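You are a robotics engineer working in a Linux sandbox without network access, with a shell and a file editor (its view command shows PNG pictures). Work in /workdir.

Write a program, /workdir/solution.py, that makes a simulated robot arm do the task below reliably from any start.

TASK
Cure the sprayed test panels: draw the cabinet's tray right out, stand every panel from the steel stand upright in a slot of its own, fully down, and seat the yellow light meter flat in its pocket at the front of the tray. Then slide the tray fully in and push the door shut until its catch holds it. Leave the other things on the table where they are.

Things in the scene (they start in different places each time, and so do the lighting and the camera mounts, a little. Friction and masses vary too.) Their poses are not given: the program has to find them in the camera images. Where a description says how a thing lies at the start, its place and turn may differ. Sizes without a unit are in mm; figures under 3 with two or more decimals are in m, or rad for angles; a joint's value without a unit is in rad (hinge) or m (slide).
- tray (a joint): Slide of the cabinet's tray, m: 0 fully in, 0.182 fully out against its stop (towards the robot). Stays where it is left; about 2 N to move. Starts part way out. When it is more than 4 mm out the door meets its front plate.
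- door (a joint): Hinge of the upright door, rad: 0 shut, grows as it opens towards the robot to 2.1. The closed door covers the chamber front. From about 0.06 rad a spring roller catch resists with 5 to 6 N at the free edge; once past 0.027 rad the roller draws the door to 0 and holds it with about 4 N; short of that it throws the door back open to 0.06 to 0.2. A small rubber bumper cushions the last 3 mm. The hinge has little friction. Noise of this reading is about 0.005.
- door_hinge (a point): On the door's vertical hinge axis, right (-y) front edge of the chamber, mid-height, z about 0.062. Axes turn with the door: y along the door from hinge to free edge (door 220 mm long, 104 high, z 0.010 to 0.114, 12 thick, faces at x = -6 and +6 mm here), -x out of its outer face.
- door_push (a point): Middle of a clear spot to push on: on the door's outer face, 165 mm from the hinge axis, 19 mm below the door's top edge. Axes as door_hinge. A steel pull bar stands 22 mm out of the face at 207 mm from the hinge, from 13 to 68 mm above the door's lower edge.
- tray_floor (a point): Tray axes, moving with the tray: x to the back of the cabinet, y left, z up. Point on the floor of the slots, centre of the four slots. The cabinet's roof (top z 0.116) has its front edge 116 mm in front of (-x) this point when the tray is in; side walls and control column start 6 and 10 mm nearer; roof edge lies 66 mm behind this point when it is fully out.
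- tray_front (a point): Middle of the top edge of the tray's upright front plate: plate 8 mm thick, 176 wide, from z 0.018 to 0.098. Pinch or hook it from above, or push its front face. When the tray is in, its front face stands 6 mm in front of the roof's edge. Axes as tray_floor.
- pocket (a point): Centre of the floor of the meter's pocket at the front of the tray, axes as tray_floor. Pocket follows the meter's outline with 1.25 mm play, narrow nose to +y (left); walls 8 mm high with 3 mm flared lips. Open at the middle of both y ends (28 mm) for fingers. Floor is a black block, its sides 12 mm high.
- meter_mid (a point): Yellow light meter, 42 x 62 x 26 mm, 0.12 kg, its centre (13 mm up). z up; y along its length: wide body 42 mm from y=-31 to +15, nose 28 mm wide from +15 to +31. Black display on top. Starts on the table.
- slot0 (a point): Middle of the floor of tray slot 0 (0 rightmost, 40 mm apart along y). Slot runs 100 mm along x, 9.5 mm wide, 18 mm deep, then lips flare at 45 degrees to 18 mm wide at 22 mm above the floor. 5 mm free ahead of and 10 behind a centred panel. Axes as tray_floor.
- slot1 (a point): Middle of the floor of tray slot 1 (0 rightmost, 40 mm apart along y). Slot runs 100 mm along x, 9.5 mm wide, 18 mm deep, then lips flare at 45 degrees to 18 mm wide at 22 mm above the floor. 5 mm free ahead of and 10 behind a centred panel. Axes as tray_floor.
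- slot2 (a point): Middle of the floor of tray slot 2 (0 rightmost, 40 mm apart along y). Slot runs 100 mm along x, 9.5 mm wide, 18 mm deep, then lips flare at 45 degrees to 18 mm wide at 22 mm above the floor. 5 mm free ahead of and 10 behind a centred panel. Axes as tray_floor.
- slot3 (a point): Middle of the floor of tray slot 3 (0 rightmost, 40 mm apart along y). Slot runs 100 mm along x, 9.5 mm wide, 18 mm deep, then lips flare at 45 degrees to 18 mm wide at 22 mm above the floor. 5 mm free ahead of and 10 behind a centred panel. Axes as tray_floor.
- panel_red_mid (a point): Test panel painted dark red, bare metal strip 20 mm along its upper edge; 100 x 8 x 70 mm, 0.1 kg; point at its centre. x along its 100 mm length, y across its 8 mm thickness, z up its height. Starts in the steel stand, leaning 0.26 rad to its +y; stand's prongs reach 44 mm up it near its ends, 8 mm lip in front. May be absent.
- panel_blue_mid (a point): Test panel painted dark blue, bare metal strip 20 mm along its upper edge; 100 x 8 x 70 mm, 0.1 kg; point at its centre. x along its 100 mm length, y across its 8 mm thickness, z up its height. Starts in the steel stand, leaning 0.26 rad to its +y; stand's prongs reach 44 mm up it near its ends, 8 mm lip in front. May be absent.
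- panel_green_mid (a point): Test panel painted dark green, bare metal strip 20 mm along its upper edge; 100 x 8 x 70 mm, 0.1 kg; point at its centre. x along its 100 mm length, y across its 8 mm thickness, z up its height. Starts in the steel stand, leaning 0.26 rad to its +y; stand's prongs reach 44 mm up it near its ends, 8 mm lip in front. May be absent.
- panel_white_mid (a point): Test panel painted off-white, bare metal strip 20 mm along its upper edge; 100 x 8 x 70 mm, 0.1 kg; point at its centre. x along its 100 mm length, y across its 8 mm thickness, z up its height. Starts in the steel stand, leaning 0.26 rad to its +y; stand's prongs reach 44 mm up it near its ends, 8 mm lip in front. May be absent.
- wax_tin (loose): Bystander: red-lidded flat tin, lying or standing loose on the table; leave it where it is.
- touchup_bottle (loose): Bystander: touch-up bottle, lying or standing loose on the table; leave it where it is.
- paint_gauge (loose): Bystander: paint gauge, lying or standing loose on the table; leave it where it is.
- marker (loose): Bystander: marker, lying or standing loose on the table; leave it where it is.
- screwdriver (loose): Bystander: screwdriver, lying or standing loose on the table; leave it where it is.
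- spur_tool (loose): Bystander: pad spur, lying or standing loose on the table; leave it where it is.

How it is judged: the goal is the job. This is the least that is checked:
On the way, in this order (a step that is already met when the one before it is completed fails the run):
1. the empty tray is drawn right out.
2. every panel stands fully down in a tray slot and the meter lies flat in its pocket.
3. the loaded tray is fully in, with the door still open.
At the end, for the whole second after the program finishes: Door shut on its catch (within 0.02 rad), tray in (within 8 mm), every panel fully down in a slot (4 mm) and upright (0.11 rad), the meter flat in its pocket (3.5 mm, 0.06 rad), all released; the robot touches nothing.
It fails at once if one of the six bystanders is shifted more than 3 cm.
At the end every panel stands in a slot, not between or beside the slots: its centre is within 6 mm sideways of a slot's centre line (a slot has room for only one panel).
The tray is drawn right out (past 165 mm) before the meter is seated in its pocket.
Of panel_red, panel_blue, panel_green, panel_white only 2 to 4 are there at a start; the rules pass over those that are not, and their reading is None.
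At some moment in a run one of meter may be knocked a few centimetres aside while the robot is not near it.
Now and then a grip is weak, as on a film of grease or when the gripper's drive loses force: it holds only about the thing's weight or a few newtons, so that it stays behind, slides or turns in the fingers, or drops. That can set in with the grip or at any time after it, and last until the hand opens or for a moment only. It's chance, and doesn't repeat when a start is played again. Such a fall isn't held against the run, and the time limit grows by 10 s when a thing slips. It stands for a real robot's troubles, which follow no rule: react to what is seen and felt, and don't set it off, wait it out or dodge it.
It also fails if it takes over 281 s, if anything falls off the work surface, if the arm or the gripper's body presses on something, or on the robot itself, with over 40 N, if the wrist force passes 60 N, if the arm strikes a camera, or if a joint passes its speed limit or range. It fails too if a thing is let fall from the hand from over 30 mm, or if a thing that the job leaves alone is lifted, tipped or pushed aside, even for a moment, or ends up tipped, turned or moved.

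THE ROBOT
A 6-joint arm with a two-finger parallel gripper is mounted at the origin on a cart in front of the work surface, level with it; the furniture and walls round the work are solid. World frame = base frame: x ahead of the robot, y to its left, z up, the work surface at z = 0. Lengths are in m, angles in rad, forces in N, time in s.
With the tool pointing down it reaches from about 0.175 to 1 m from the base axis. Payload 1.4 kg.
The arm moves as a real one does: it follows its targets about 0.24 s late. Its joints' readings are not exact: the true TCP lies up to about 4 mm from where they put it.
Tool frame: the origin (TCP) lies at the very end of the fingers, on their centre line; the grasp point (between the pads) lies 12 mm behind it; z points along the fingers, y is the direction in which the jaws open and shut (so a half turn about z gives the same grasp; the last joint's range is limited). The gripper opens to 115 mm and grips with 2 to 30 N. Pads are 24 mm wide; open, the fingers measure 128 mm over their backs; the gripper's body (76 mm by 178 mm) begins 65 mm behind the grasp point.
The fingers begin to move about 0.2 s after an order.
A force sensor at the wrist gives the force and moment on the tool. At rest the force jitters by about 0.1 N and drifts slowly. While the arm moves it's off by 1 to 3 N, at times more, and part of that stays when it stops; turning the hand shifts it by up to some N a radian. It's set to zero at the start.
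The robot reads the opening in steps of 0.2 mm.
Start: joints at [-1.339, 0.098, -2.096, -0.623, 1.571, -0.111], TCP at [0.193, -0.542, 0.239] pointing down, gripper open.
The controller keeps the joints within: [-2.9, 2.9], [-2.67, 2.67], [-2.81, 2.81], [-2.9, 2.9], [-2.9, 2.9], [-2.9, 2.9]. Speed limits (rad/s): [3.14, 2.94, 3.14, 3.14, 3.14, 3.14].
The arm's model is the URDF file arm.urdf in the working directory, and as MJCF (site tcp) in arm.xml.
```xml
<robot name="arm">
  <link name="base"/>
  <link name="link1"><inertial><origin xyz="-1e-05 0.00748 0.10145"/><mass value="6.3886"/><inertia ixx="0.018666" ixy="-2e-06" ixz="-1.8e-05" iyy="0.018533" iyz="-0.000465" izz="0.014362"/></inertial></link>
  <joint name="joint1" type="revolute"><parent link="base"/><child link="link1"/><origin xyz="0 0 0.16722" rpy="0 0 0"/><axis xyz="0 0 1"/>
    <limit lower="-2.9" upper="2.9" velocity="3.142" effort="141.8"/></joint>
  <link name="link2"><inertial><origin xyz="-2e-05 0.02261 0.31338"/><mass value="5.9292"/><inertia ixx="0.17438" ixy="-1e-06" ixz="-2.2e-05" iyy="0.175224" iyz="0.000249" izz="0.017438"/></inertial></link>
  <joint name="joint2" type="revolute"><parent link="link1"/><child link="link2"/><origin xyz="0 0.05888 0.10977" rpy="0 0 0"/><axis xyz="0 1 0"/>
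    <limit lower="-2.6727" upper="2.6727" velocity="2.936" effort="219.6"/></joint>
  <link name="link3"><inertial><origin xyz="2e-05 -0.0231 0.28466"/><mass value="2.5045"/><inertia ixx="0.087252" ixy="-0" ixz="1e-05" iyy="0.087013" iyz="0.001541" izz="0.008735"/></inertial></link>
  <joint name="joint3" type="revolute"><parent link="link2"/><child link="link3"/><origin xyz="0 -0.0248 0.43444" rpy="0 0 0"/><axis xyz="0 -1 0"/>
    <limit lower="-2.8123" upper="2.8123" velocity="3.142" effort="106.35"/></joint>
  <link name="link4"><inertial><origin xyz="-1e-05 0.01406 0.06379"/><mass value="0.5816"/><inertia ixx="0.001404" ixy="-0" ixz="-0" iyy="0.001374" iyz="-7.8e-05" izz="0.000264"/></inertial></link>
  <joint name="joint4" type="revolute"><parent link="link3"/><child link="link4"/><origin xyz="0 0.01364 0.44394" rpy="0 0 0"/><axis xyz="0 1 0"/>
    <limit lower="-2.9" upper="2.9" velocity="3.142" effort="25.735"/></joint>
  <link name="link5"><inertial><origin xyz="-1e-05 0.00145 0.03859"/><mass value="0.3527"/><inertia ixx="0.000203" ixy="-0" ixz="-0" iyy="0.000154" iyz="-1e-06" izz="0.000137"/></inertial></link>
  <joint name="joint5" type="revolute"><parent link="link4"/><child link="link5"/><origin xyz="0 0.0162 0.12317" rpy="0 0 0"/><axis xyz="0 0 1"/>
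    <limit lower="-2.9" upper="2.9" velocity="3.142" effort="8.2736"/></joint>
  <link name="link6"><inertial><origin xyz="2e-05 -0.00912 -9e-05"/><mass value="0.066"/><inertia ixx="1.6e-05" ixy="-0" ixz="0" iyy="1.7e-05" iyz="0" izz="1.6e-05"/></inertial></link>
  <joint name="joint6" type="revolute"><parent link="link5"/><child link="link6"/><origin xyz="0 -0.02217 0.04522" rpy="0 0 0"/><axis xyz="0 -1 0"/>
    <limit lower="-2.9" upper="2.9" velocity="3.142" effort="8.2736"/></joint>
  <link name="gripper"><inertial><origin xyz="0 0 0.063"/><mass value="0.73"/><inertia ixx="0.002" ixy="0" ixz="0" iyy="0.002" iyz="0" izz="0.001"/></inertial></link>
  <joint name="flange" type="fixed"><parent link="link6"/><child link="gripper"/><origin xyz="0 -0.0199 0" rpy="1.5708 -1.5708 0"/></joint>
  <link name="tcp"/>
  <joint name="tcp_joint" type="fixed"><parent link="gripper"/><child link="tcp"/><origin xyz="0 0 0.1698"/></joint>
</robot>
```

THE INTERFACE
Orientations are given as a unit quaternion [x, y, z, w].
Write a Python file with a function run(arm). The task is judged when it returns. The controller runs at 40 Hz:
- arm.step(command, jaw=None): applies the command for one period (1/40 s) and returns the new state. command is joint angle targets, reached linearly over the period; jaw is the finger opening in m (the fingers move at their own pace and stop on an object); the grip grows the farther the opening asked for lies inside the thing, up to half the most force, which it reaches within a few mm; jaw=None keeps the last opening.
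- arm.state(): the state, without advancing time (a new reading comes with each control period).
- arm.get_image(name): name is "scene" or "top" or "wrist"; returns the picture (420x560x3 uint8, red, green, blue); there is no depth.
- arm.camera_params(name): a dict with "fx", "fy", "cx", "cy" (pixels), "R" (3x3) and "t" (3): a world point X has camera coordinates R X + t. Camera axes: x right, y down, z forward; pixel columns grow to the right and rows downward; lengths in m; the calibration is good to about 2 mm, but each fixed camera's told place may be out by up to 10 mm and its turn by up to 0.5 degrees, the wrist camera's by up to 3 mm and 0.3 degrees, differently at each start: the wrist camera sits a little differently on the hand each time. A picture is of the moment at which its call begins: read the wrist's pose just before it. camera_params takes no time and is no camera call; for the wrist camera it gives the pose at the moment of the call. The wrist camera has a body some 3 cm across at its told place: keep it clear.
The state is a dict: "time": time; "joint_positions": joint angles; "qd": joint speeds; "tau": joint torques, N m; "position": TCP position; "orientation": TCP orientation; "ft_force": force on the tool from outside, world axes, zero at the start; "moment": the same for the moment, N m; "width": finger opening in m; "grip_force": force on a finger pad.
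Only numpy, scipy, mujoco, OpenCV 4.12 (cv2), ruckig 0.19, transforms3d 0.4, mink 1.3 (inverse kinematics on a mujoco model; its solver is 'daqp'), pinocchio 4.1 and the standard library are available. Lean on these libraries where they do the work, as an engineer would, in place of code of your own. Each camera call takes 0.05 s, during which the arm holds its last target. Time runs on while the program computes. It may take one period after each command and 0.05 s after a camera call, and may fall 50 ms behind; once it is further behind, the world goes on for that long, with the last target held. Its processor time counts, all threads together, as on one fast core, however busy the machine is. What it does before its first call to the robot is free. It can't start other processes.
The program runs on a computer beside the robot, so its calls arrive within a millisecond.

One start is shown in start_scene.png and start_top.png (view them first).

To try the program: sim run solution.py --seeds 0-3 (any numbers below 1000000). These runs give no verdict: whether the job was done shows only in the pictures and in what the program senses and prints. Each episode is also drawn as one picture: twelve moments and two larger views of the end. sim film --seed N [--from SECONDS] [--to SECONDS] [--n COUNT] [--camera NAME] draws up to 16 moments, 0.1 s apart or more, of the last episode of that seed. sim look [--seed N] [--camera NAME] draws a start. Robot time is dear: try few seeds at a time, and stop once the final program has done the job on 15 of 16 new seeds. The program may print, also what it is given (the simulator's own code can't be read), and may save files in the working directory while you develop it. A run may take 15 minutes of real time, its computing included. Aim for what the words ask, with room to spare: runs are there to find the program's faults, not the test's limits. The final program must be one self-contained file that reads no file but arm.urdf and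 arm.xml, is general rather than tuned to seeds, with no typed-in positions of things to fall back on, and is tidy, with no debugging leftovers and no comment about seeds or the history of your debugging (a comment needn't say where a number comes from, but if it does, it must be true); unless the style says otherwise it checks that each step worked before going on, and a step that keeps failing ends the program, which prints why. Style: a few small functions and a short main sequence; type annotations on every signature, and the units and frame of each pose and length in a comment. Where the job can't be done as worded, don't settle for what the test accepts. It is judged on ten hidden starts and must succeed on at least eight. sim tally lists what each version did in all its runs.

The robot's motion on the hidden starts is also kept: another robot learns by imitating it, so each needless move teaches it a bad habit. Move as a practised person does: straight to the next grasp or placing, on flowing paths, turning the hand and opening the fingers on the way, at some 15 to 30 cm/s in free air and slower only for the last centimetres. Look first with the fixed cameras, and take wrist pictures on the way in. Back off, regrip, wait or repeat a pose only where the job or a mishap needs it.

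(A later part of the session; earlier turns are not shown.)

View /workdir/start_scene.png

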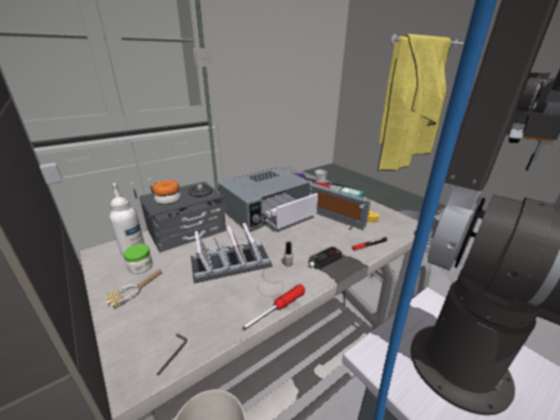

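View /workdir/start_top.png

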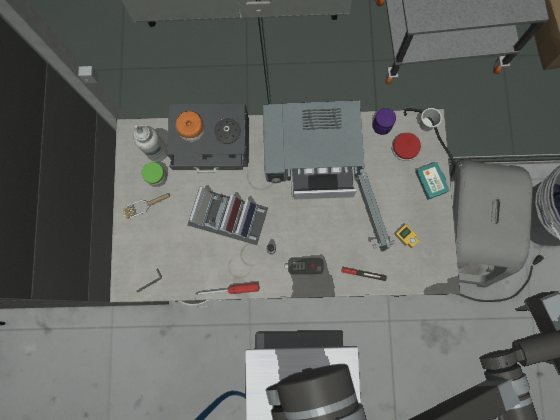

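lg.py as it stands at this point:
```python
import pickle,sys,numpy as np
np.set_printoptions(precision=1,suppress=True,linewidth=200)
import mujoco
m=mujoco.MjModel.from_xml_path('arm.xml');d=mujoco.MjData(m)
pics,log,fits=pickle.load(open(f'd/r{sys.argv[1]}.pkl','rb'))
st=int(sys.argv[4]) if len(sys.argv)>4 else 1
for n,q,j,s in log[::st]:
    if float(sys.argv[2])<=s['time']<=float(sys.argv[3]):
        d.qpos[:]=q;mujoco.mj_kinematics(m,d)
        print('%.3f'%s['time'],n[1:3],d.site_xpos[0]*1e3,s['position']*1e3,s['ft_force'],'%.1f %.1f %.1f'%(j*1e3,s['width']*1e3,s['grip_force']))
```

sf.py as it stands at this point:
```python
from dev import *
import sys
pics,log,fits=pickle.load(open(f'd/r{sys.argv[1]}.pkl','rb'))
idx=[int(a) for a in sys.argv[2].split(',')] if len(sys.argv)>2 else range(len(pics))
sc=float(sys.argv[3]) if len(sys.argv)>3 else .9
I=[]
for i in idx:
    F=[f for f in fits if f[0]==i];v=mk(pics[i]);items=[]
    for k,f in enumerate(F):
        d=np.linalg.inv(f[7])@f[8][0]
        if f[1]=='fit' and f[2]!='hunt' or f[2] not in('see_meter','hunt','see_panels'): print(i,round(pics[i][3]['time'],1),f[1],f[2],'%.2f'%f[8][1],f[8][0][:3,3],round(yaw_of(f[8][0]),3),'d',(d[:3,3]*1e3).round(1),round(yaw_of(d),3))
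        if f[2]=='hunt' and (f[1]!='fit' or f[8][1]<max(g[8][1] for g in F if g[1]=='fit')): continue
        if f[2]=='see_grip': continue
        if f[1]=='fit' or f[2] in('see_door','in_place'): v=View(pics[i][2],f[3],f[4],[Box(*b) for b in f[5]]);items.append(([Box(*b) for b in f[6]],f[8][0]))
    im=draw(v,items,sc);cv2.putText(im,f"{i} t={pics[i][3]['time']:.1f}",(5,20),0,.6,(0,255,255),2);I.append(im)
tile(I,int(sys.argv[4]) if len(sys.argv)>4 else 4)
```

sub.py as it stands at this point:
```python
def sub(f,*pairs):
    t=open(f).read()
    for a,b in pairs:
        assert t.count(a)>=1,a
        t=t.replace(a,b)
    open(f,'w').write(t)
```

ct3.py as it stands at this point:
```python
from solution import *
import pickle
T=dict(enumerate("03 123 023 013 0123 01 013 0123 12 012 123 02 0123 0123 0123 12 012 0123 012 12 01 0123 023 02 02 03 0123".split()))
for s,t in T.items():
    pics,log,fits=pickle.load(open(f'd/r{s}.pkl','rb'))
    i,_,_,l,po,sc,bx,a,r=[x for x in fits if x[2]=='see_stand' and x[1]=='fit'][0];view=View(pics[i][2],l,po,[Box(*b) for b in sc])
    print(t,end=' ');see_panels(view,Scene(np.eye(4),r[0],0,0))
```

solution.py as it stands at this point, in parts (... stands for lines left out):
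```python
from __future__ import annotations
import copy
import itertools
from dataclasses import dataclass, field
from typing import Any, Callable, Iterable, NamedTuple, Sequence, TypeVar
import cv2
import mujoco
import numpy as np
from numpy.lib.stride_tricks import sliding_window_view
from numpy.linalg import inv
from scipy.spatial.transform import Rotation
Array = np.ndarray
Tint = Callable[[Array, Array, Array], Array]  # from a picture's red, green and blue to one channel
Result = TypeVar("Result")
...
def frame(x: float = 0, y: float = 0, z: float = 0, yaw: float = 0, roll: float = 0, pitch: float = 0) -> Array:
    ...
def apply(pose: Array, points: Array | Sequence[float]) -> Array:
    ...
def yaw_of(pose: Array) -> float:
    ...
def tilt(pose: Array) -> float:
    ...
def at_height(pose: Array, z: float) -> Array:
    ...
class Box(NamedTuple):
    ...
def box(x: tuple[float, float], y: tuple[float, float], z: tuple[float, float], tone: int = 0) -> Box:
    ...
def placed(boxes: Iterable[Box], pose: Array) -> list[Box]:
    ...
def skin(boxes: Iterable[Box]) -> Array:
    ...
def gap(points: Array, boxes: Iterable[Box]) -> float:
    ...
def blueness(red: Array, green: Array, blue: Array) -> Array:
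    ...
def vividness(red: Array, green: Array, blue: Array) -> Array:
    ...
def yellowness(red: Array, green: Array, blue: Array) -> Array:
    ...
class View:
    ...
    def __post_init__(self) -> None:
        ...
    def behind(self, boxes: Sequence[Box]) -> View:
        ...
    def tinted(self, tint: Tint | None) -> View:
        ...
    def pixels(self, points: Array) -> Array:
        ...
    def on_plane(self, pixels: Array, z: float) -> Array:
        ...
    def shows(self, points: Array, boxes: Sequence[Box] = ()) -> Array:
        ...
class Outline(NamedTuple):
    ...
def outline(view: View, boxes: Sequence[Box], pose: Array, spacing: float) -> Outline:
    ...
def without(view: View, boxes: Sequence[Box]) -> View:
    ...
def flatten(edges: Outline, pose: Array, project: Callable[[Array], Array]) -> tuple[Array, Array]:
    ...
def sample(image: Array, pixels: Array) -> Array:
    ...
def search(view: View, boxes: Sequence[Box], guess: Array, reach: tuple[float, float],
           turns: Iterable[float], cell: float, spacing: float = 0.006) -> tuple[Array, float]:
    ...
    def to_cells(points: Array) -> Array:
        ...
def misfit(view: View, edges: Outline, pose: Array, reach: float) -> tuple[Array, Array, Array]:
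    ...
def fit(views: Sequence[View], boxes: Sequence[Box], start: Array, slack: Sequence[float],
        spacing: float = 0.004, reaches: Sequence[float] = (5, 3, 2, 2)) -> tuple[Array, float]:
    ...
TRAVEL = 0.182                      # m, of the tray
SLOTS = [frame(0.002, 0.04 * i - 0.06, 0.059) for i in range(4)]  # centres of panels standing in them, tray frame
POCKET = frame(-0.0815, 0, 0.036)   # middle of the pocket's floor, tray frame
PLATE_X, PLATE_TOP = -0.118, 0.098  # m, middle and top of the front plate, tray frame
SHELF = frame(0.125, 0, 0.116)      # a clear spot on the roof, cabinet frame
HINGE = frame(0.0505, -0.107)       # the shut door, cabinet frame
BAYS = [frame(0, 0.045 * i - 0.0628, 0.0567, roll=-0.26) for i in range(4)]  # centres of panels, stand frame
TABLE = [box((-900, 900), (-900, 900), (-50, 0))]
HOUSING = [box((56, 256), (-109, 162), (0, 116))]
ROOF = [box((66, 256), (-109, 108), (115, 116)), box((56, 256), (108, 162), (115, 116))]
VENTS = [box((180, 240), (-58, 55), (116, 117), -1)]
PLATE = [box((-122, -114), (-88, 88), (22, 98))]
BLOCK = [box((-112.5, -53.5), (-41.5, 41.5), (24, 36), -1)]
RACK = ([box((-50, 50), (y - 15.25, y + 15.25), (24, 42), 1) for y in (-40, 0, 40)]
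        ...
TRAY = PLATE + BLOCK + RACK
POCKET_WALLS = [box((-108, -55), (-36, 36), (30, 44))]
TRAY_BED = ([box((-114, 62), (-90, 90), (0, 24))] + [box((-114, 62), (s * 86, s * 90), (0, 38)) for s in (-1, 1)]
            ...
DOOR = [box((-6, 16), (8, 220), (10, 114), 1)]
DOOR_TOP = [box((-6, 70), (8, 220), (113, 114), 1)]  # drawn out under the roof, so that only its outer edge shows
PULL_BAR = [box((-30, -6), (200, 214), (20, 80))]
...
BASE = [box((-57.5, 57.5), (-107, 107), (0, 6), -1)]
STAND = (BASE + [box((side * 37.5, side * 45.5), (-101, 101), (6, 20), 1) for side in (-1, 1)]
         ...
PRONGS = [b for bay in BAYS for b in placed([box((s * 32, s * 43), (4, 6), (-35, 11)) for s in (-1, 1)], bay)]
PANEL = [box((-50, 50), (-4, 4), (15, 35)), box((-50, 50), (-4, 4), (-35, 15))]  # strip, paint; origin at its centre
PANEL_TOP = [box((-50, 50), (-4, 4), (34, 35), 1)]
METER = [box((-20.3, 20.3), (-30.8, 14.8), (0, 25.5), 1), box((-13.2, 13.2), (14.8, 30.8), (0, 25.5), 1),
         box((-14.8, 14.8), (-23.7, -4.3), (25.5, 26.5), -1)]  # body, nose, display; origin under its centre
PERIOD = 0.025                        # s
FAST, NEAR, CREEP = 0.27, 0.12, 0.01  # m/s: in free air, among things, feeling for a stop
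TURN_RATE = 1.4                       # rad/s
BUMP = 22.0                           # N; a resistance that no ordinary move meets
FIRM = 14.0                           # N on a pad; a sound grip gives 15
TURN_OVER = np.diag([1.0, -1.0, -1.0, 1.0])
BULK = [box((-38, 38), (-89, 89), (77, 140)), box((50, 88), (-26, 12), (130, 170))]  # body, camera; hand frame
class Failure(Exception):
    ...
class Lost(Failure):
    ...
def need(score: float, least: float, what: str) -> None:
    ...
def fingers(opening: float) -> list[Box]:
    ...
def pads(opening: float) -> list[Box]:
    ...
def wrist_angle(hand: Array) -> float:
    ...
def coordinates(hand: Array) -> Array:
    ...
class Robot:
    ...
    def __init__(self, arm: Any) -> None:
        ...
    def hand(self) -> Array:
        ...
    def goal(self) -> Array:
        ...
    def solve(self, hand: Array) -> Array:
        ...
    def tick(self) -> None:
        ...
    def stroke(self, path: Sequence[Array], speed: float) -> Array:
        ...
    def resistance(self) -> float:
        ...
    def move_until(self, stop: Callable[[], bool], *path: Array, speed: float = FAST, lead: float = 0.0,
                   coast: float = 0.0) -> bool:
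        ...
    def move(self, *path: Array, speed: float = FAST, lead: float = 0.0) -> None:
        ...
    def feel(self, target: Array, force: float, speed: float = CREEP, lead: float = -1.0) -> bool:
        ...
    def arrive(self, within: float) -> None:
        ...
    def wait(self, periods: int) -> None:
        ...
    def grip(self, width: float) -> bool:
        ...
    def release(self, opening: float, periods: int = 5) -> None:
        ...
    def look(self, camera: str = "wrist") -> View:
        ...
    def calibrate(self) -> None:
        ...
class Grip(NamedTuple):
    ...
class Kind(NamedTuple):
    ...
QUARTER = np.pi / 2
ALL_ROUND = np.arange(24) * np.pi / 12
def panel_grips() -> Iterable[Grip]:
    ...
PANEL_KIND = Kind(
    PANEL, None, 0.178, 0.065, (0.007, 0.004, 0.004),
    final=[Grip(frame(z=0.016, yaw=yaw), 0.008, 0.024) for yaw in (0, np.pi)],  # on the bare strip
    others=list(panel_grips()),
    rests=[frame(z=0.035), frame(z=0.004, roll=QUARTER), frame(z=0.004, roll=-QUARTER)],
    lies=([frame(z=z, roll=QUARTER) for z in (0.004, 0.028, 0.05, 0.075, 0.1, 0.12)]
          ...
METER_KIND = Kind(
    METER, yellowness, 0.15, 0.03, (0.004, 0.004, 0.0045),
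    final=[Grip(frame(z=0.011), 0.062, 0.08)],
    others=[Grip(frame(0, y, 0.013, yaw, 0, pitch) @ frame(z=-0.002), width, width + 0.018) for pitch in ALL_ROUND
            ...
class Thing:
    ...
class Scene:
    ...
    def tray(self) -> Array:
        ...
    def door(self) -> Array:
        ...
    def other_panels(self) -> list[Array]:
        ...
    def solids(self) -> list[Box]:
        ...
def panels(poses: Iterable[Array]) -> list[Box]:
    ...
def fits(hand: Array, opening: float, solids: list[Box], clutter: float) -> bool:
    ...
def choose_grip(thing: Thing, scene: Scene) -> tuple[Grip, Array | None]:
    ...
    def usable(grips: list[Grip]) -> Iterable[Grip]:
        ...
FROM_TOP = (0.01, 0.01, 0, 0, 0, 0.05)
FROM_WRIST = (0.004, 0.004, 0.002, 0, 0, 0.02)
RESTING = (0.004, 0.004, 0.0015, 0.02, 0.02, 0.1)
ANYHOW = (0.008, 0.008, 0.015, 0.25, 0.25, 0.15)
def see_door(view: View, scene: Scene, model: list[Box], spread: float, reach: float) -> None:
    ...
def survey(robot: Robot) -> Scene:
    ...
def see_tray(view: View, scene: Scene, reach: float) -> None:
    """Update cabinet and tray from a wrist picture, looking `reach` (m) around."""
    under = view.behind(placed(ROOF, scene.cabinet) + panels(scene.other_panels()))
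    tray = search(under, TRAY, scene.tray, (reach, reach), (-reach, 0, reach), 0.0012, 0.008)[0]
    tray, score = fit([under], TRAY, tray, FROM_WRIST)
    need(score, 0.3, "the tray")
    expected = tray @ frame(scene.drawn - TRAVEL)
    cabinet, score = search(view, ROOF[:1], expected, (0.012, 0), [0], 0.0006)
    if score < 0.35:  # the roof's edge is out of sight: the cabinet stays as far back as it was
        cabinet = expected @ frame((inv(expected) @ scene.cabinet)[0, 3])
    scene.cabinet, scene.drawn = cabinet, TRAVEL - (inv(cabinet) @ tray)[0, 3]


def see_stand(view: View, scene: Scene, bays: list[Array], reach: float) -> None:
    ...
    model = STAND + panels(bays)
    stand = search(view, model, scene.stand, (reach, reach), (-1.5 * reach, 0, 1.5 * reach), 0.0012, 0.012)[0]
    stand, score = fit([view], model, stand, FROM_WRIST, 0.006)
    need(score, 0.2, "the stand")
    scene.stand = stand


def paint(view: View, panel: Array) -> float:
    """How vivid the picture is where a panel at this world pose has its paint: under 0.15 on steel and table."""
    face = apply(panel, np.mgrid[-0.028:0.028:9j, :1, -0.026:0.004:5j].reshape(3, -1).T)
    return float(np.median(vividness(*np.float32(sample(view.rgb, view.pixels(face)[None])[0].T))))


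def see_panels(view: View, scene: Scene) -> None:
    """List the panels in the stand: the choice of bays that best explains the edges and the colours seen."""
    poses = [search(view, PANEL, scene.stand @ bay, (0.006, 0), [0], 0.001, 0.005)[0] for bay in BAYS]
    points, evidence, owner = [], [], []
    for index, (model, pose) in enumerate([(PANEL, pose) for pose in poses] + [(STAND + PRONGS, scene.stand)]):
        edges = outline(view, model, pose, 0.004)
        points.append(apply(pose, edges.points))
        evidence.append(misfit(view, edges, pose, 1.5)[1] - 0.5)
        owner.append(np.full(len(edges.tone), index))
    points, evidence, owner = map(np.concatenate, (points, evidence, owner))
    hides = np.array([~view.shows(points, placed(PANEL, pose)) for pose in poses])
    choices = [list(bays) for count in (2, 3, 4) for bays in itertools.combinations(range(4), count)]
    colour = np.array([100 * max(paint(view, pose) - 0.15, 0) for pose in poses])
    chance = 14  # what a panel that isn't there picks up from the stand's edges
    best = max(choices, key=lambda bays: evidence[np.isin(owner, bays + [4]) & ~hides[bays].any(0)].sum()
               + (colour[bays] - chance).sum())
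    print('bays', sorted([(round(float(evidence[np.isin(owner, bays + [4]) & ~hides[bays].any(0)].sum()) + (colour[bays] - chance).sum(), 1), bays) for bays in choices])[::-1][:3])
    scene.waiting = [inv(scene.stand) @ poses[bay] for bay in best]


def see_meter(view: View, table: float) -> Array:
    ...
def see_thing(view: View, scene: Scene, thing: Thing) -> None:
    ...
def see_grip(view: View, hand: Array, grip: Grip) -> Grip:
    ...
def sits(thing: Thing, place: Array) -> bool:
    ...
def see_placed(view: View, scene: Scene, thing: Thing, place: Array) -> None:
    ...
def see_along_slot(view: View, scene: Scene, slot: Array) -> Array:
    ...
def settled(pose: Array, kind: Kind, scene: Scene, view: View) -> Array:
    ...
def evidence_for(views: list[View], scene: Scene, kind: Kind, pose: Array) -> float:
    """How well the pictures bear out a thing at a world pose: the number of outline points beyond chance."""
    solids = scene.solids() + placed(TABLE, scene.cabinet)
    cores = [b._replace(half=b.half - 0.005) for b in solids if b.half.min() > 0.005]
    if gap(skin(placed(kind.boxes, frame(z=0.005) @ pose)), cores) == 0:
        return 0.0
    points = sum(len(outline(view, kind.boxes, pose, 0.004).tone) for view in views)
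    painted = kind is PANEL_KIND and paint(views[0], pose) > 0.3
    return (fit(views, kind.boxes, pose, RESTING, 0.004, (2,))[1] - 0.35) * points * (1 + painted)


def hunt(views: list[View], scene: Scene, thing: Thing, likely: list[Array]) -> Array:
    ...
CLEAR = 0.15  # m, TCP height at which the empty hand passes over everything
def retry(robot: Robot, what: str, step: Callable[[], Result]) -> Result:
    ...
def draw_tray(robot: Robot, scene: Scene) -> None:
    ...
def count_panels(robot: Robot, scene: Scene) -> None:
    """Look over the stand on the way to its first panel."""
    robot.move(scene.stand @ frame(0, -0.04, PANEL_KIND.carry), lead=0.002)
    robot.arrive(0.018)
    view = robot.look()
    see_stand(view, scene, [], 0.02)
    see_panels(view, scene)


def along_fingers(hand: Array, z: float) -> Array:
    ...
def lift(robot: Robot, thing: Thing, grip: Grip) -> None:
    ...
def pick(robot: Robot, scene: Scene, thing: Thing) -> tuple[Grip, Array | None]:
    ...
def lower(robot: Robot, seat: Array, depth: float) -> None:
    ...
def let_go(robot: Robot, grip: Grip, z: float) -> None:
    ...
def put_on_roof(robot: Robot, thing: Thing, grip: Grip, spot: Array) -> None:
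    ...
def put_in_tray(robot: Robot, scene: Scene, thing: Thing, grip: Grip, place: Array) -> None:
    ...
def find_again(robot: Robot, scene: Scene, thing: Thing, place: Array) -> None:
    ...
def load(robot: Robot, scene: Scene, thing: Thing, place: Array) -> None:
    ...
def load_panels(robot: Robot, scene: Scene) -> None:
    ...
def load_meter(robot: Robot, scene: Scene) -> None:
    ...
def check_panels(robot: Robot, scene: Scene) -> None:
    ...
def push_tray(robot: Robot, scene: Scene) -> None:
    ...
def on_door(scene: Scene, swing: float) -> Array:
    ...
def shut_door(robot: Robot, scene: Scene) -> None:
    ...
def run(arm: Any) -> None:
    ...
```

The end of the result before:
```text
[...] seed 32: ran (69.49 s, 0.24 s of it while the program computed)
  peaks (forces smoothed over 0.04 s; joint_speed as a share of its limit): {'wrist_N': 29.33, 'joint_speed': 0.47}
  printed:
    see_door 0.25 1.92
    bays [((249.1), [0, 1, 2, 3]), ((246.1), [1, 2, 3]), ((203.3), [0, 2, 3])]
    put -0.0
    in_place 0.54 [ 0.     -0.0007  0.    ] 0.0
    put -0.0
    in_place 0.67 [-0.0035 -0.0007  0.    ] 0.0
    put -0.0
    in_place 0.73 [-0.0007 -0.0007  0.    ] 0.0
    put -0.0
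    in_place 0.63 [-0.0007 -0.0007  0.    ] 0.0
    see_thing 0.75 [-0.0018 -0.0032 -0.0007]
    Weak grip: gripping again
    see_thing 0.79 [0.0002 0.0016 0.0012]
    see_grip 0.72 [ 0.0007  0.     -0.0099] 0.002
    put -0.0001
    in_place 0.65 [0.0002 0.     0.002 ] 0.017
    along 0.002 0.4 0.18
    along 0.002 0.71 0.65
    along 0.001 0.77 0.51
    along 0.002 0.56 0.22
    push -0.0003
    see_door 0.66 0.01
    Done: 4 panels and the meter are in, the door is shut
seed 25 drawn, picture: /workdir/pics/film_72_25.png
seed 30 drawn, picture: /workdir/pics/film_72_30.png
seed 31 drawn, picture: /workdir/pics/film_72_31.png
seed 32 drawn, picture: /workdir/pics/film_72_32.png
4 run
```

```bash
cd /workdir; python lg.py 31 3 7.5 3; python sf.py 31 0,1,2,3,4 1.1 3; cp m.png m1.png; python sf.py 32 3,4,17,18,19,20 1.1 3
```

View /workdir/m1.png

View /workdir/m.png

```text
3.017 ['move_until', 'move'] [621.7 -56.2 160.2] [596.3 -85.8 166.2] [ 0.1  0.5 -0.2] 30.0 30.0 0.0
3.142 ['move_until', 'move'] [622.7 -55.  159.7] [610.7 -69.  163.1] [ 0.4  0.4 -0.3] 30.0 30.0 0.0
3.217 ['move_until', 'move'] [621.3 -55.  157.3] [615.5 -63.  161.8] [ 0.7 -0.1 -0.4] 30.0 30.0 0.0
3.292 ['move_until', 'move'] [617.2 -55.4 150.4] [618.  -59.6 160.7] [ 0.   0.1 -0. ] 30.0 30.0 0.0
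3.367 ['move_until', 'move'] [610.4 -56.  139. ] [619.  -58.  158.9] [ 0.3 -0.1  0.1] 30.0 30.0 0.0
3.442 ['move_until', 'move'] [603.2 -56.6 126.8] [618.4 -57.4 155.2] [ 0.  -0.5  1.2] 30.0 30.0 0.0
3.517 ['move_until', 'move'] [598.1 -57.  118. ] [614.6 -56.8 147.4] [-0.3 -0.3 -0.1] 30.0 30.0 0.0
3.592 ['move_until', 'move'] [595.9 -57.2 112.1] [608.6 -56.3 136.9] [ 0.6 -0.6  0.7] 30.0 30.0 0.0
3.667 ['move_until', 'move'] [595.5 -57.2 105.4] [602.9 -56.2 127.1] [-0.3 -0.5 -0.6] 30.0 30.0 0.0
3.742 ['move_until', 'move'] [595.5 -57.2  97.4] [599.2 -56.3 119.2] [ 0.4 -0.2  0.6] 30.0 30.0 0.0
3.817 ['move_until', 'move'] [595.5 -57.2  89.7] [597.9 -56.7 112.4] [-0.2 -0.3  0.3] 30.0 30.0 0.0
3.892 ['move_until', 'move'] [595.5 -57.2  85. ] [597.5 -57.  105.5] [ 0.2  0.4 -0.1] 30.0 30.0 0.0
3.967 ['move_until', 'move'] [595.5 -57.2  83.8] [596.9 -57.2  98.1] [-0.4  0.2  0.1] 30.0 30.0 0.0
4.042 ['move_until', 'move'] [595.5 -57.2  83.7] [596.  -57.1  91.6] [ 0.5 -0.3 -0.4] 30.0 30.0 0.0
4.117 ['wait', 'release'] [595.5 -57.2  83.7] [595.4 -57.1  87.4] [-0.1  0.  -0.2] 10.5 30.0 0.0
4.192 ['move_until', 'move'] [595.4 -57.2  83.7] [595.4 -57.1  85.7] [-0.4 -0.2 -0.1] 10.5 30.0 0.0
4.267 ['move_until', 'move'] [594.2 -57.2  83.7] [595.7 -57.2  85.3] [-0.1 -0.1  0. ] 10.5 28.9 0.0
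4.342 ['move_until', 'move'] [588.8 -56.9  83.7] [595.8 -57.3  85.3] [0.1 0.  0.1] 10.5 20.1 0.0
4.417 ['move_until', 'move'] [578.7 -56.5  83.7] [594.6 -57.3  84.6] [ 0.3 -0.6  0.3] 10.5 12.6 0.0
4.492 ['move_until', 'move'] [566.4 -55.9  83.7] [591.4 -57.1  84.2] [2.9 0.2 1.2] 10.5 11.0 1.2
4.567 ['move_until', 'move'] [553.9 -55.3  83.7] [585.  -56.8  84.2] [3.9 0.9 1.5] 10.5 10.6 1.4
4.642 ['move_until', 'move'] [541.5 -54.8  83.7] [575.4 -56.3  84.2] [2.9 0.1 1.9] 10.5 10.6 1.3
4.717 ['move_until', 'move'] [529.  -54.2  83.7] [564.3 -55.8  84.1] [3.4 0.7 1.2] 10.5 10.6 1.3
4.792 ['move_until', 'move'] [516.6 -53.7  83.7] [552.7 -55.2  84.1] [2.4 1.3 0.7] 10.5 10.6 1.3
4.867 ['move_until', 'move'] [504.1 -53.1  83.7] [540.8 -54.6  84.1] [2.8 1.9 0.6] 10.5 10.6 1.3
4.942 ['move_until', 'move'] [491.6 -52.6  83.7] [528.7 -54.   84.1] [2.8 2.8 0.2] 10.5 10.6 1.3
5.017 ['move_until', 'move'] [479.2 -52.   83.7] [516.4 -53.4  84.1] [ 2.3  2.6 -0.5] 10.5 10.6 1.3
5.092 ['move_until', 'move'] [468.  -51.5  83.7] [504.  -52.8  84. ] [ 2.5  2.2 -1.1] 10.5 10.6 1.2
5.167 ['move_until', 'move'] [460.9 -51.2  83.7] [491.7 -52.2  84. ] [ 2.1  1.3 -0.8] 10.5 10.6 1.2
5.242 ['move_until', 'feel'] [458.6 -51.1  83.7] [480.3 -51.6  84. ] [ 1.4  0.1 -0.2] 10.5 10.6 1.0
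5.317 ['move_until', 'feel'] [458.  -51.1  83.7] [471.2 -51.2  84. ] [1.2 0.7 0.9] 10.5 10.6 0.9
5.392 ['wait', 'release'] [462.4 -51.   83.9] [467.1 -50.9  84.9] [ 30.1  -1.3 -21.4] 20.8 11.3 15.0
5.467 ['wait', 'release'] [467.3 -51.   84.1] [467.1 -51.1  86.3] [ 29.7   0.  -22.4] 20.8 11.5 15.0
5.542 ['move_until', 'move'] [467.3 -51.   84.2] [467.4 -51.2  86.4] [ 20.1   1.9 -13.7] 20.8 11.0 10.0
5.617 ['move_until', 'move'] [467.3 -51.   85.9] [466.3 -51.8  85.5] [-0.4  0.2 -0. ] 20.8 14.3 0.0
5.692 ['move_until', 'move'] [467.3 -51.   91.9] [465.4 -51.6  84.8] [ 0.2  0.  -0. ] 20.8 19.4 0.0
5.767 ['move_until', 'move'] [467.3 -51.  104.1] [464.7 -51.4  84.7] [ 0.3 -0.1 -0.3] 20.8 20.5 0.0
5.842 ['move_until', 'move'] [467.3 -51.  121.4] [464.3 -51.2  87.7] [-0.1 -0.3 -0.9] 20.8 20.7 0.0
5.917 ['move_until', 'move'] [467.3 -51.  140.7] [464.7 -51.1  95.5] [-1.3 -0.  -1.2] 20.8 20.9 0.0
5.992 ['move_until', 'move'] [467.3 -51.  158. ] [465.3 -51.2 107.8] [-0.9 -0.4 -0.2] 20.8 20.9 0.0
6.067 ['move_until', 'move'] [467.3 -51.  170.2] [466.3 -51.4 123.5] [ 1.1 -0.4 -0.8] 20.8 20.9 0.0
6.142 ['move_until', 'move'] [467.3 -51.  175.9] [467.5 -51.6 140.1] [ 0.1  0.7 -0.2] 30.0 20.9 0.0
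6.217 ['move_until', 'move'] [467.3 -51.  175.4] [468.4 -51.8 154.9] [ 0.9 -0.5  0.7] 30.0 20.9 0.0
6.292 ['move_until', 'move'] [467.3 -51.2 170.8] [468.9 -51.9 165.4] [ 0.1 -0.9 -0. ] 30.0 22.0 0.0
6.367 ['move_until', 'move'] [467.3 -51.3 165.4] [468.9 -51.9 170.5] [0.2 0.2 0.7] 30.0 28.0 0.0
6.442 ['move_until', 'move'] [467.3 -51.4 161.5] [468.4 -51.7 170.3] [-0.1  0.3  0.2] 30.0 29.6 0.0
6.567 ['move_until', 'move'] [467.3 -51.5 159.8] [467.3 -51.4 164.9] [-0.   0.2 -0.1] 30.0 30.0 0.0
6.642 ['move_until', 'move'] [467.4 -51.4 157.2] [466.7 -51.3 161.8] [-0.5 -0.1  0.2] 30.0 30.0 0.0
6.717 ['move_until', 'move'] [467.7 -51.2 150.1] [466.7 -51.3 159.8] [-0.1  0.1  0. ] 30.0 30.0 0.0
6.792 ['move_until', 'move'] [468.2 -50.9 138.3] [467.5 -51.4 158. ] [-0.1 -0.3  0.1] 30.0 30.0 0.0
6.867 ['move_until', 'move'] [468.7 -50.6 125.7] [468.5 -51.4 154. ] [ 0.1 -0.4  0.2] 30.0 30.0 0.0
6.942 ['move_until', 'move'] [469.1 -50.3 116.4] [469.1 -51.3 146.3] [-0.5 -0.4  0.3] 30.0 30.0 0.0
7.017 ['move_until', 'move'] [469.3 -50.2 109.1] [469.1 -51.  136.2] [-0.6  0.4 -0.3] 30.0 30.0 0.0
7.092 ['move_until', 'move'] [469.3 -50.2 101.4] [468.8 -50.6 126. ] [-0.   0.3 -0.6] 30.0 30.0 0.0
7.167 ['move_until', 'move'] [469.3 -50.2  93.2] [468.7 -50.4 116.9] [ 0.1 -0.3  0. ] 30.0 30.0 0.0
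7.242 ['move_until', 'move'] [469.3 -50.2  86.3] [469.  -50.3 108.7] [0.2 0.3 0.9] 30.0 30.0 0.0
7.317 ['move_until', 'move'] [469.3 -50.2  82.8] [469.1 -50.2 100.8] [ 0.2 -0.2  0.1] 30.0 30.0 0.0
7.392 ['move_until', 'move'] [469.3 -50.2  82.3] [468.9 -50.1  93.5] [-0.5  0.6  0.2] 30.0 30.0 0.0
7.467 ['wait', 'release'] [469.3 -50.2  82.3] [468.5 -50.   87.9] [ 0.   0.7 -0.3] 10.5 30.0 0.0
0 0.0 fit calibrate 0.83 [ 0.192  -0.5435  0.2413] -1.229 d [ 1.5 -1.9  2.9] -0.001
1 0.1 search survey 0.51 [ 0.596 -0.056  0.   ] -0.06 d [ 96. -56.   0.] -0.06
1 0.1 fit survey 0.49 [ 0.598  -0.0535  0.    ] -0.057 d [1.8 2.6 0. ] 0.003
1 0.1 search survey 0.68 [0.525 0.275 0.   ] -0.08 d [-25. 275.   0.] -0.08
1 0.1 fit survey 0.59 [0.5247 0.2785 0.    ] -0.095 d [-0.5  3.4  0. ] -0.015
1 0.1 search survey 0.47 [ 0.7407 -0.0617  0.    ] -0.057 d [52.  0.  0.] -0.0
1 0.1 search see_door 0.27 [ 0.6425 -0.1652  0.    ] 1.933 d [-2. -0.  0.] 0.24
2 3.0 search see_tray 0.57 [ 0.7154 -0.0638  0.    ] -0.057 d [-25.2  -3.6   0. ] -0.0
2 3.0 fit see_tray 0.51 [ 0.7134 -0.0625 -0.0003] -0.045 d [-2.1  1.2 -0.3] 0.012
2 3.0 search see_tray 0.36 [ 0.5753 -0.0563 -0.0003] -0.045 d [4.8 0.  0. ] -0.0
3 6.4 search see_tray 0.63 [ 0.5876 -0.0557 -0.0003] -0.045 d [2.4 1.2 0. ] -0.0
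3 6.4 fit see_tray 0.59 [ 0.5872 -0.0559 -0.0017] -0.048 d [-0.4 -0.2 -1.4] -0.003
3 6.4 search see_tray 0.00 [ 0.5773 -0.0554 -0.0017] -0.048 d [-0. -0.  0.] -0.0
4 9.0 search see_tray 0.66 [ 0.5888 -0.056  -0.0017] -0.048 d [ 3.6 -0.   0. ] -0.0
4 9.0 fit see_tray 0.62 [ 0.5875 -0.0558 -0.0021] -0.047 d [-1.3  0.  -0.4] 0.001
4 9.0 search see_tray 0.00 [ 0.5776 -0.0554 -0.0021] -0.047 d [0. 0. 0.] -0.0
3 8.1 search see_stand 0.29 [0.4859 0.2844 0.    ] -0.057 d [-1.2 -1.2  0. ] 0.0
3 8.1 fit see_stand 0.32 [ 0.4847  0.2846 -0.    ] -0.041 d [-1.2  0.1 -0. ] 0.015
4 8.8 search see_stand 0.64 [ 0.4846  0.2822 -0.    ] -0.047 d [-0.  -2.4  0. ] -0.006
4 8.8 fit see_stand 0.57 [ 0.4847  0.2817 -0.0023] -0.052 d [ 0.1 -0.5 -2.2] -0.004
17 42.1 search see_thing 0.76 [ 0.483  -0.3366 -0.0038] 2.242 d [-2.  4.  0.] 0.0
17 42.1 search see_thing 0.75 [ 0.4838 -0.336  -0.0038] 2.242 d [ 0. -1.  0.] 0.0
17 42.1 fit see_thing 0.75 [ 0.4832 -0.3357 -0.0045] 2.241 d [ 0.6  0.4 -0.7] -0.001
18 52.6 search see_thing 0.80 [ 0.7089 -0.0647  0.1122] -1.519 d [-2.  0.  0.] -0.0
18 52.6 search see_thing 0.79 [ 0.7089 -0.0647  0.1122] -1.519 d [-0.  0.  0.] -0.0
18 52.6 fit see_thing 0.79 [ 0.7092 -0.0651  0.1134] -1.531 d [0.4 0.3 1.2] -0.012
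19 56.0 fit see_grip 0.72 [ 0.0007  0.     -0.0099] 0.0 d [0.7 0.  1.1] 0.0
19 56.0 fit see_grip 0.72 [ 0.0008  0.     -0.0099] 0.0 d [0.8 0.  1.1] 0.0
19 56.0 search see_tray 0.82 [ 0.5836 -0.0732 -0.0038] 0.058 d [0. 0. 0.] 0.006
19 56.0 fit see_tray 0.76 [ 0.5823 -0.073  -0.0016] 0.061 d [-1.3  0.2  2.2] 0.003
19 56.0 search see_tray 0.00 [ 0.5829 -0.073  -0.0016] 0.061 d [-0. -0.  0.] -0.0
20 58.4 fit see_placed 0.65 [ 0.5011 -0.0779  0.0364] 0.063 d [0.2 0.  2. ] 0.003
```

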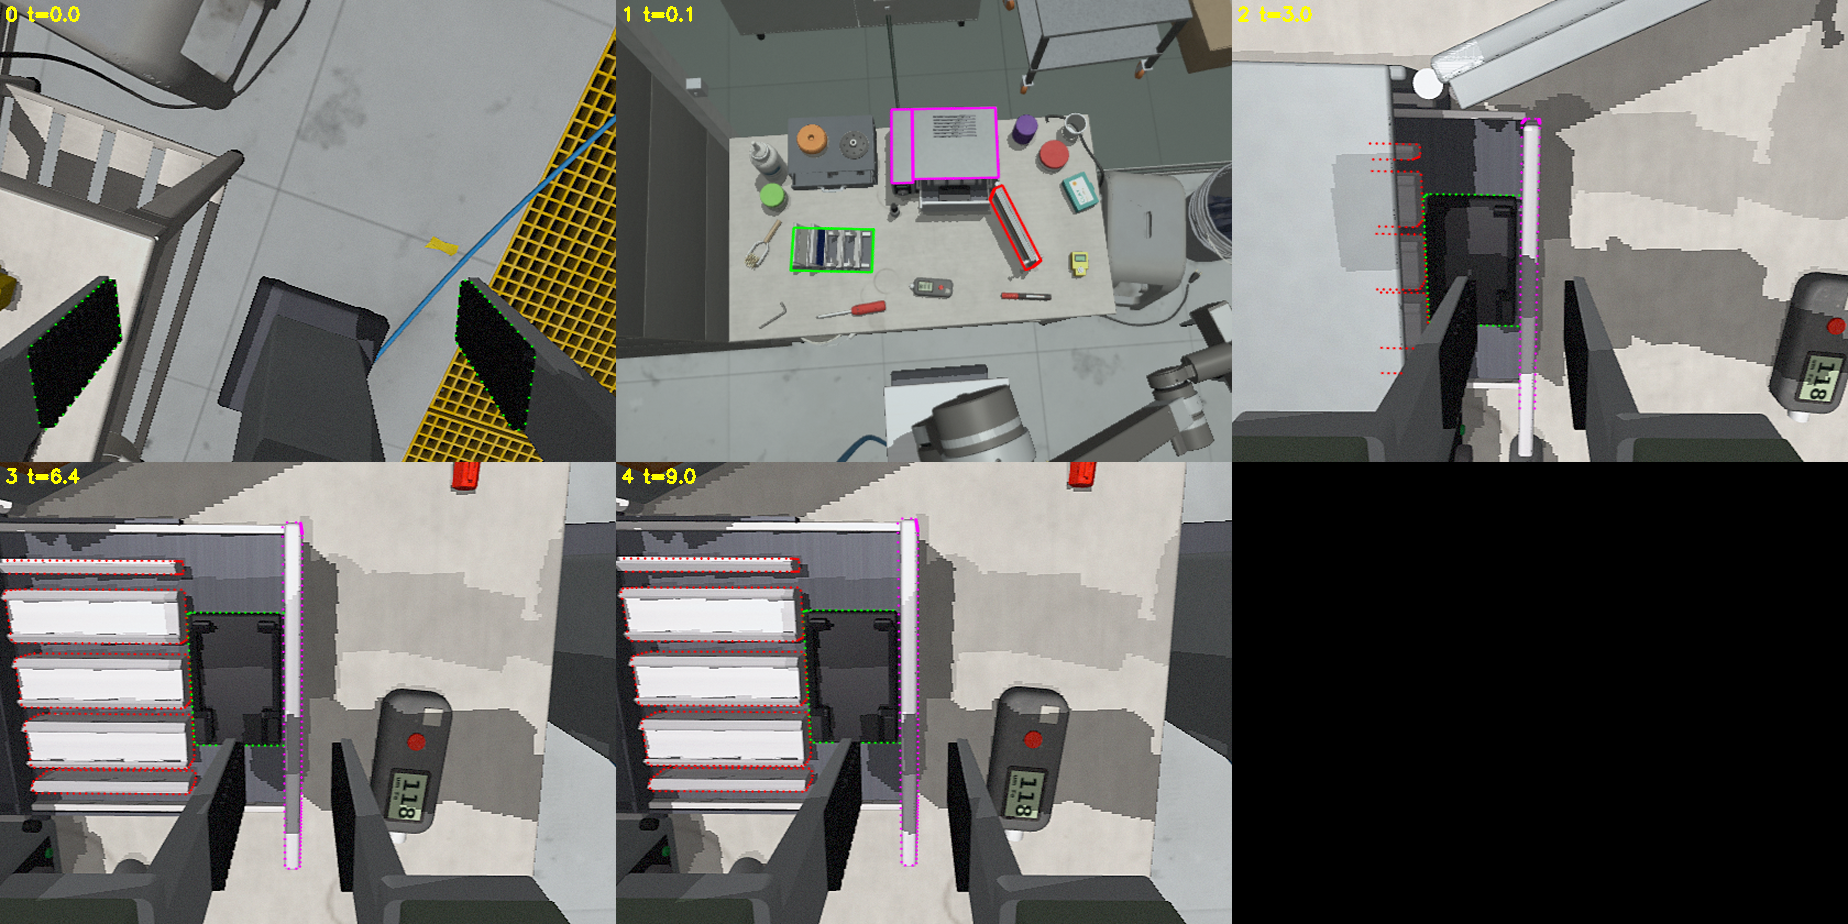

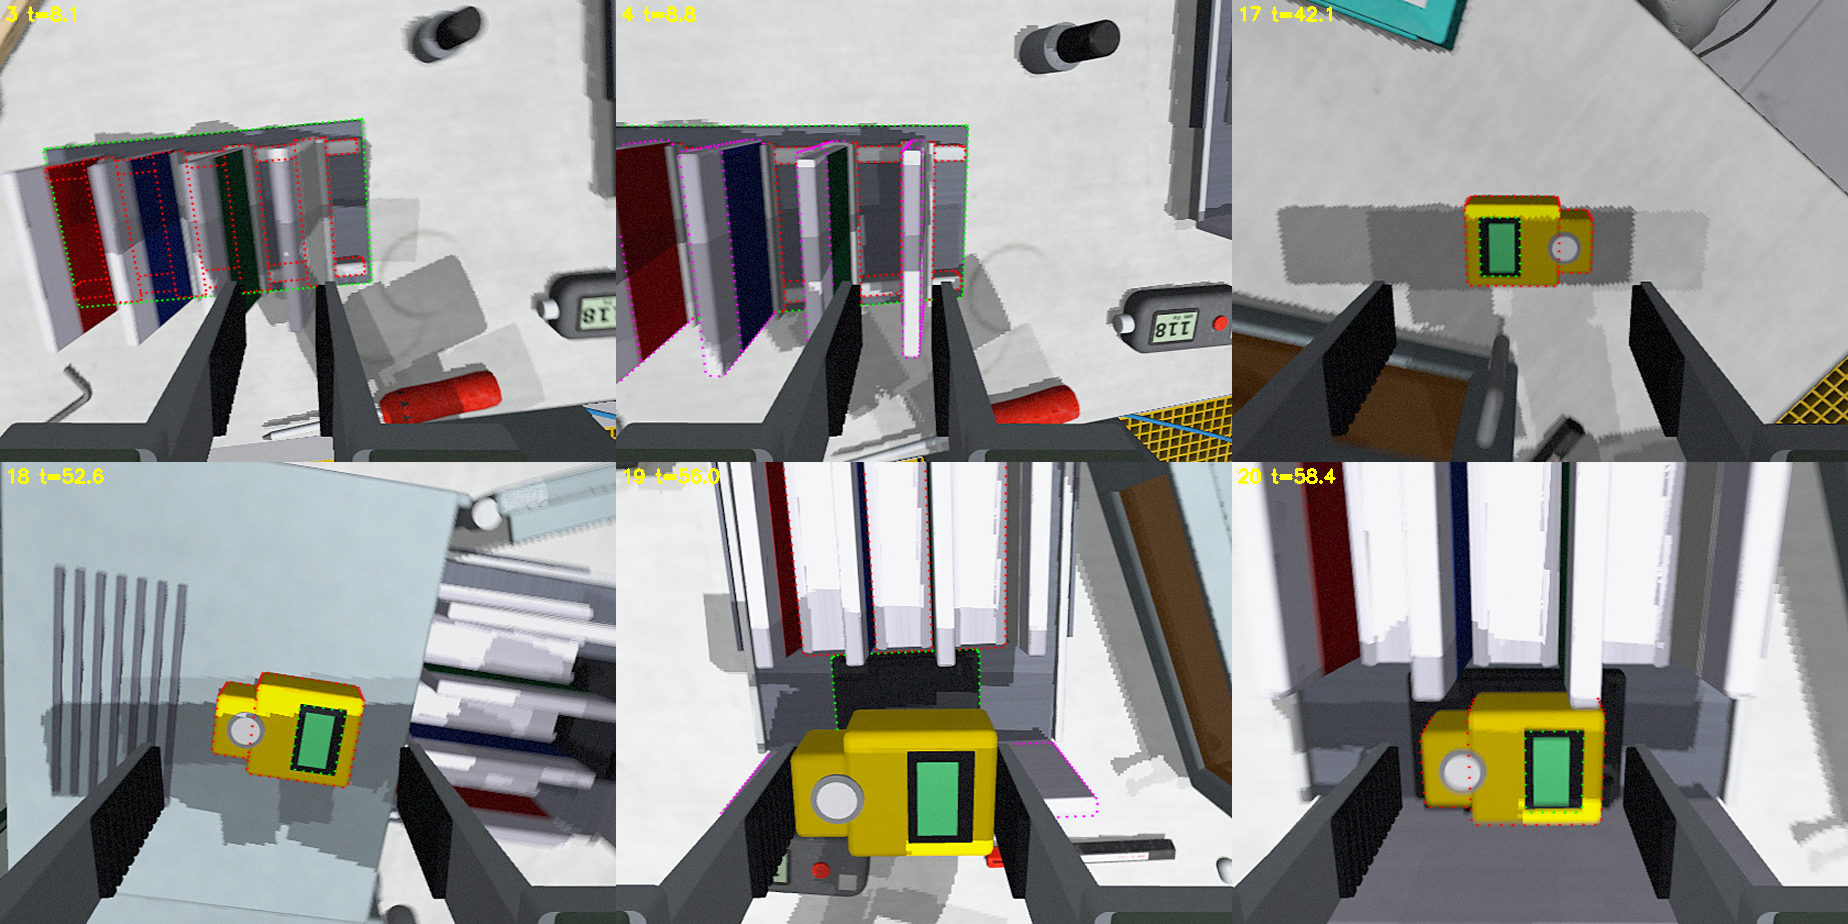

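```bash
cd /workdir; python - <<'P'
from sub import sub
t=open('job.py').read()
a=t.index('def paint(');b=t.index('def see_panels(')
t=t[:a]+'''def colour(view: View, pose: Array, x: tuple[float, float], y: tuple[float, float], z: tuple[float, float]) -> Array:
    """Log of the usual red, green and blue over a patch, given by its extents (m) in the frame of a world pose."""
    points = apply(pose, np.mgrid[x[0]:x[1]:9j, y[0]:y[1]:3j, z[0]:z[1]:5j].reshape(3, -1).T)
    return np.log(np.median(sample(view.rgb, view.pixels(points)[None])[0], axis=0) + 20)


def paint(view: View, panel: Array) -> Array:
    """The colour() where a panel at this world pose has its paint."""
    return colour(view, panel, (-0.028, 0.028), (-0.004, -0.002), (-0.026, 0))


'''+t[b:]
open('job.py','w').write(t)
sub('job.py',("paint(views[0], pose) > 0.3","np.ptp(paint(views[0], pose)) > 0.3"),
('''    colour = np.array([100 * max(paint(view, pose) - 0.15, 0) for pose in poses])
    chance = 14  # what a panel that isn't there picks up from the stand's edges
''','''    steel = colour(view, scene.stand, (-0.03, 0.03), (-0.104, -0.092), (0.006, 0.006))
    hue = np.array([np.ptp(paint(view, pose) - steel) for pose in poses])  # about 0.05 in an empty bay
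    bonus = 200 * (hue.clip(0, 0.4) - 0.085) - 11  # less what an empty bay's edges give by chance
'''),("(colour[bays] - chance).sum()","bonus[bays].sum()"),("robot.arrive(0.018)","robot.arrive(0.012)"),
('''    tray = search(under, TRAY, scene.tray, (reach, reach), (-reach, 0, reach), 0.0012, 0.008)[0]
''','''    tray = search(under, TRAY, scene.tray, (1.8 * reach, reach), (-reach, 0, reach), 0.0012, 0.008)[0]
'''),
('''    expected = tray @ frame(scene.drawn - TRAVEL)
    cabinet, score = search(view, ROOF[:1], expected, (0.012, 0), [0], 0.0006)
    if score < 0.35:  # the roof's edge is out of sight: the cabinet stays as far back as it was
        cabinet = expected @ frame((inv(expected) @ scene.cabinet)[0, 3])
''','''    expected = tray @ frame((inv(tray) @ scene.cabinet)[0, 3])
    cabinet, score = search(view, ROOF[:1], expected, (reach, 0), [0], 0.0006)
    if score < 0.35:  # the roof's edge is out of sight: the cabinet stays as far back as it was
        cabinet = expected
'''))
P
cat vis.py mod.py rob.py job.py > solution.py; sed -i 's/03 0123"/03 0123 0123 0123 0123 013 x 0123"/; s/^    pics,log/    if t=="x": continue\n    pics,log/' ct3.py; python ct3.py | sed 's/np.float64//g' | python -c "
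import sys,re
for i,l in enumerate(sys.stdin):
    t,r=l.split(' bays ');r=eval(r);print(t,''.join(map(str,r[0][1]))==t,round(r[0][0]-r[1][0]),end=' | ')"; echo; cat > tr.py <<'P'
from solution import *
import pickle,glob
for f in sorted(glob.glob('d/r*.pkl'),key=lambda s:int(s[3:-4])):
    pics,log,fits=pickle.load(open(f,'rb'))
    S=[x for x in fits if x[2]=='survey'];T=[x for x in fits if x[2]=='see_tray' and x[1]=='fit']
    if len(S)<5 or len(T)<2: continue
    cab,tray=S[1][8][0],S[4][8][0];sc=Scene(cab,S[3][8][0],TRAVEL-(inv(cab)@tray)[0,3],1.8);d0=sc.drawn
    i,_,_,l,po,scr,bx,a,r=T[0];v=View(pics[i][2],l,po,[Box(*b) for b in scr][:3]);see_tray(v,sc,.025)
    true=T[1][8][0];print(f,'top drawn %.3f wrist %.3f | tray shift'%(d0,sc.drawn),((inv(tray)@sc.tray)[:2,3]*1e3).round(),'cab err top %.1f wrist %.1f'%((inv(true)@cab)[0,3]*1e3,(inv(true)@sc.cabinet)[0,3]*1e3),'score %.2f'%search(v,ROOF[:1],sc.cabinet,(.001,0),[0],.0006)[1])
P
python tr.py
```

```text
03 True 39 | 123 True 34 | 023 True 30 | 013 True 48 | 0123 True 28 | 01 True 47 | 013 True 32 | 0123 True 37 | 12 True 36 | 012 True 50 | 123 True 35 | 02 True 19 | 0123 True 31 | 0123 True 33 | 0123 True 26 | 12 True 29 | 012 True 44 | 0123 True 85 | 012 True 63 | 12 True 33 | 01 True 46 | 0123 True 34 | 023 True 34 | 02 True 29 | 02 True 21 | 03 True 13 | 0123 True 66 | 0123 True 55 | 0123 True 26 | 0123 True 64 | 013 True 58 | 0123 True 11 | 
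d/r0.pkl top drawn 0.075 wrist 0.072 | tray shift [-0. -1.] cab err top 3.9 wrist 0.9 score 0.68
d/r1.pkl top drawn 0.063 wrist 0.063 | tray shift [ 11. -12.] cab err top -9.0 wrist 1.7 score 0.72
d/r2.pkl top drawn 0.059 wrist 0.052 | tray shift [ 0. -4.] cab err top 8.5 wrist 1.3 score 0.59
d/r3.pkl top drawn 0.057 wrist 0.054 | tray shift [ 2. 10.] cab err top 0.5 wrist 0.0 score 0.52
d/r4.pkl top drawn 0.057 wrist 0.055 | tray shift [15. -4.] cab err top -11.8 wrist 1.3 score 0.74
d/r5.pkl top drawn 0.051 wrist 0.052 | tray shift [5. 2.] cab err top -5.0 wrist 1.6 score 0.60
d/r6.pkl top drawn 0.063 wrist 0.061 | tray shift [ 2. -0.] cab err top 1.4 wrist 1.4 score 0.68
d/r7.pkl top drawn 0.077 wrist 0.075 | tray shift [0. 1.] cab err top 3.3 wrist 1.5 score 0.73
d/r8.pkl top drawn 0.067 wrist 0.062 | tray shift [8. 8.] cab err top -0.6 wrist 1.9 score 0.64
d/r9.pkl top drawn 0.079 wrist 0.078 | tray shift [-8.  1.] cab err top 9.9 wrist 1.5 score 0.66
d/r10.pkl top drawn 0.077 wrist 0.074 | tray shift [ 6. -2.] cab err top -3.7 wrist -1.4 score 0.62
d/r11.pkl top drawn 0.055 wrist 0.054 | tray shift [17.  2.] cab err top -14.8 wrist 2.0 score 0.61
d/r12.pkl top drawn 0.059 wrist 0.058 | tray shift [ 3. -5.] cab err top -0.4 wrist 1.4 score 0.66
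d/r13.pkl top drawn 0.053 wrist 0.050 | tray shift [-6. -5.] cab err top 7.5 wrist -0.9 score 0.54
d/r16.pkl top drawn 0.077 wrist 0.076 | tray shift [9. 9.] cab err top -6.3 wrist 1.5 score 0.79
d/r18.pkl top drawn 0.071 wrist 0.069 | tray shift [ 4. -6.] cab err top -2.5 wrist -0.1 score 0.55
d/r20.pkl top drawn 0.081 wrist 0.080 | tray shift [ 4. 11.] cab err top -2.2 wrist 0.8 score 0.64
d/r21.pkl top drawn 0.055 wrist 0.054 | tray shift [-8. -8.] cab err top 10.5 wrist 1.4 score 0.62
d/r22.pkl top drawn 0.077 wrist 0.076 | tray shift [5. 7.] cab err top -3.4 wrist 0.3 score 0.73
d/r23.pkl top drawn 0.057 wrist 0.057 | tray shift [2. 7.] cab err top -1.8 wrist 0.6 score 0.61
d/r24.pkl top drawn 0.053 wrist 0.053 | tray shift [ 11. -13.] cab err top -9.7 wrist 1.1 score 0.74
d/r25.pkl top drawn 0.073 wrist 0.075 | tray shift [12.  2.] cab err top -12.4 wrist 1.4 score 0.72
d/r26.pkl top drawn 0.055 wrist 0.055 | tray shift [17. -2.] cab err top -14.3 wrist 3.2 score 0.49
d/r27.pkl top drawn 0.057 wrist 0.056 | tray shift [-4.  3.] cab err top 5.5 wrist 0.7 score 0.60
d/r28.pkl top drawn 0.081 wrist 0.079 | tray shift [  4. -13.] cab err top -2.0 wrist -0.3 score 0.77
d/r29.pkl top drawn 0.061 wrist 0.062 | tray shift [10. -4.] cab err top -8.6 wrist 2.7 score 0.51
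d/r30.pkl top drawn 0.053 wrist 0.054 | tray shift [15.  7.] cab err top -12.4 wrist 3.2 score 0.57
d/r31.pkl top drawn 0.039 wrist 0.056 | tray shift [-27.  -2.] cab err top 10.7 wrist -0.1 score 0.55
d/r32.pkl top drawn 0.073 wrist 0.071 | tray shift [  4. -14.] cab err top 2.5 wrist 4.8 score 0.59
```

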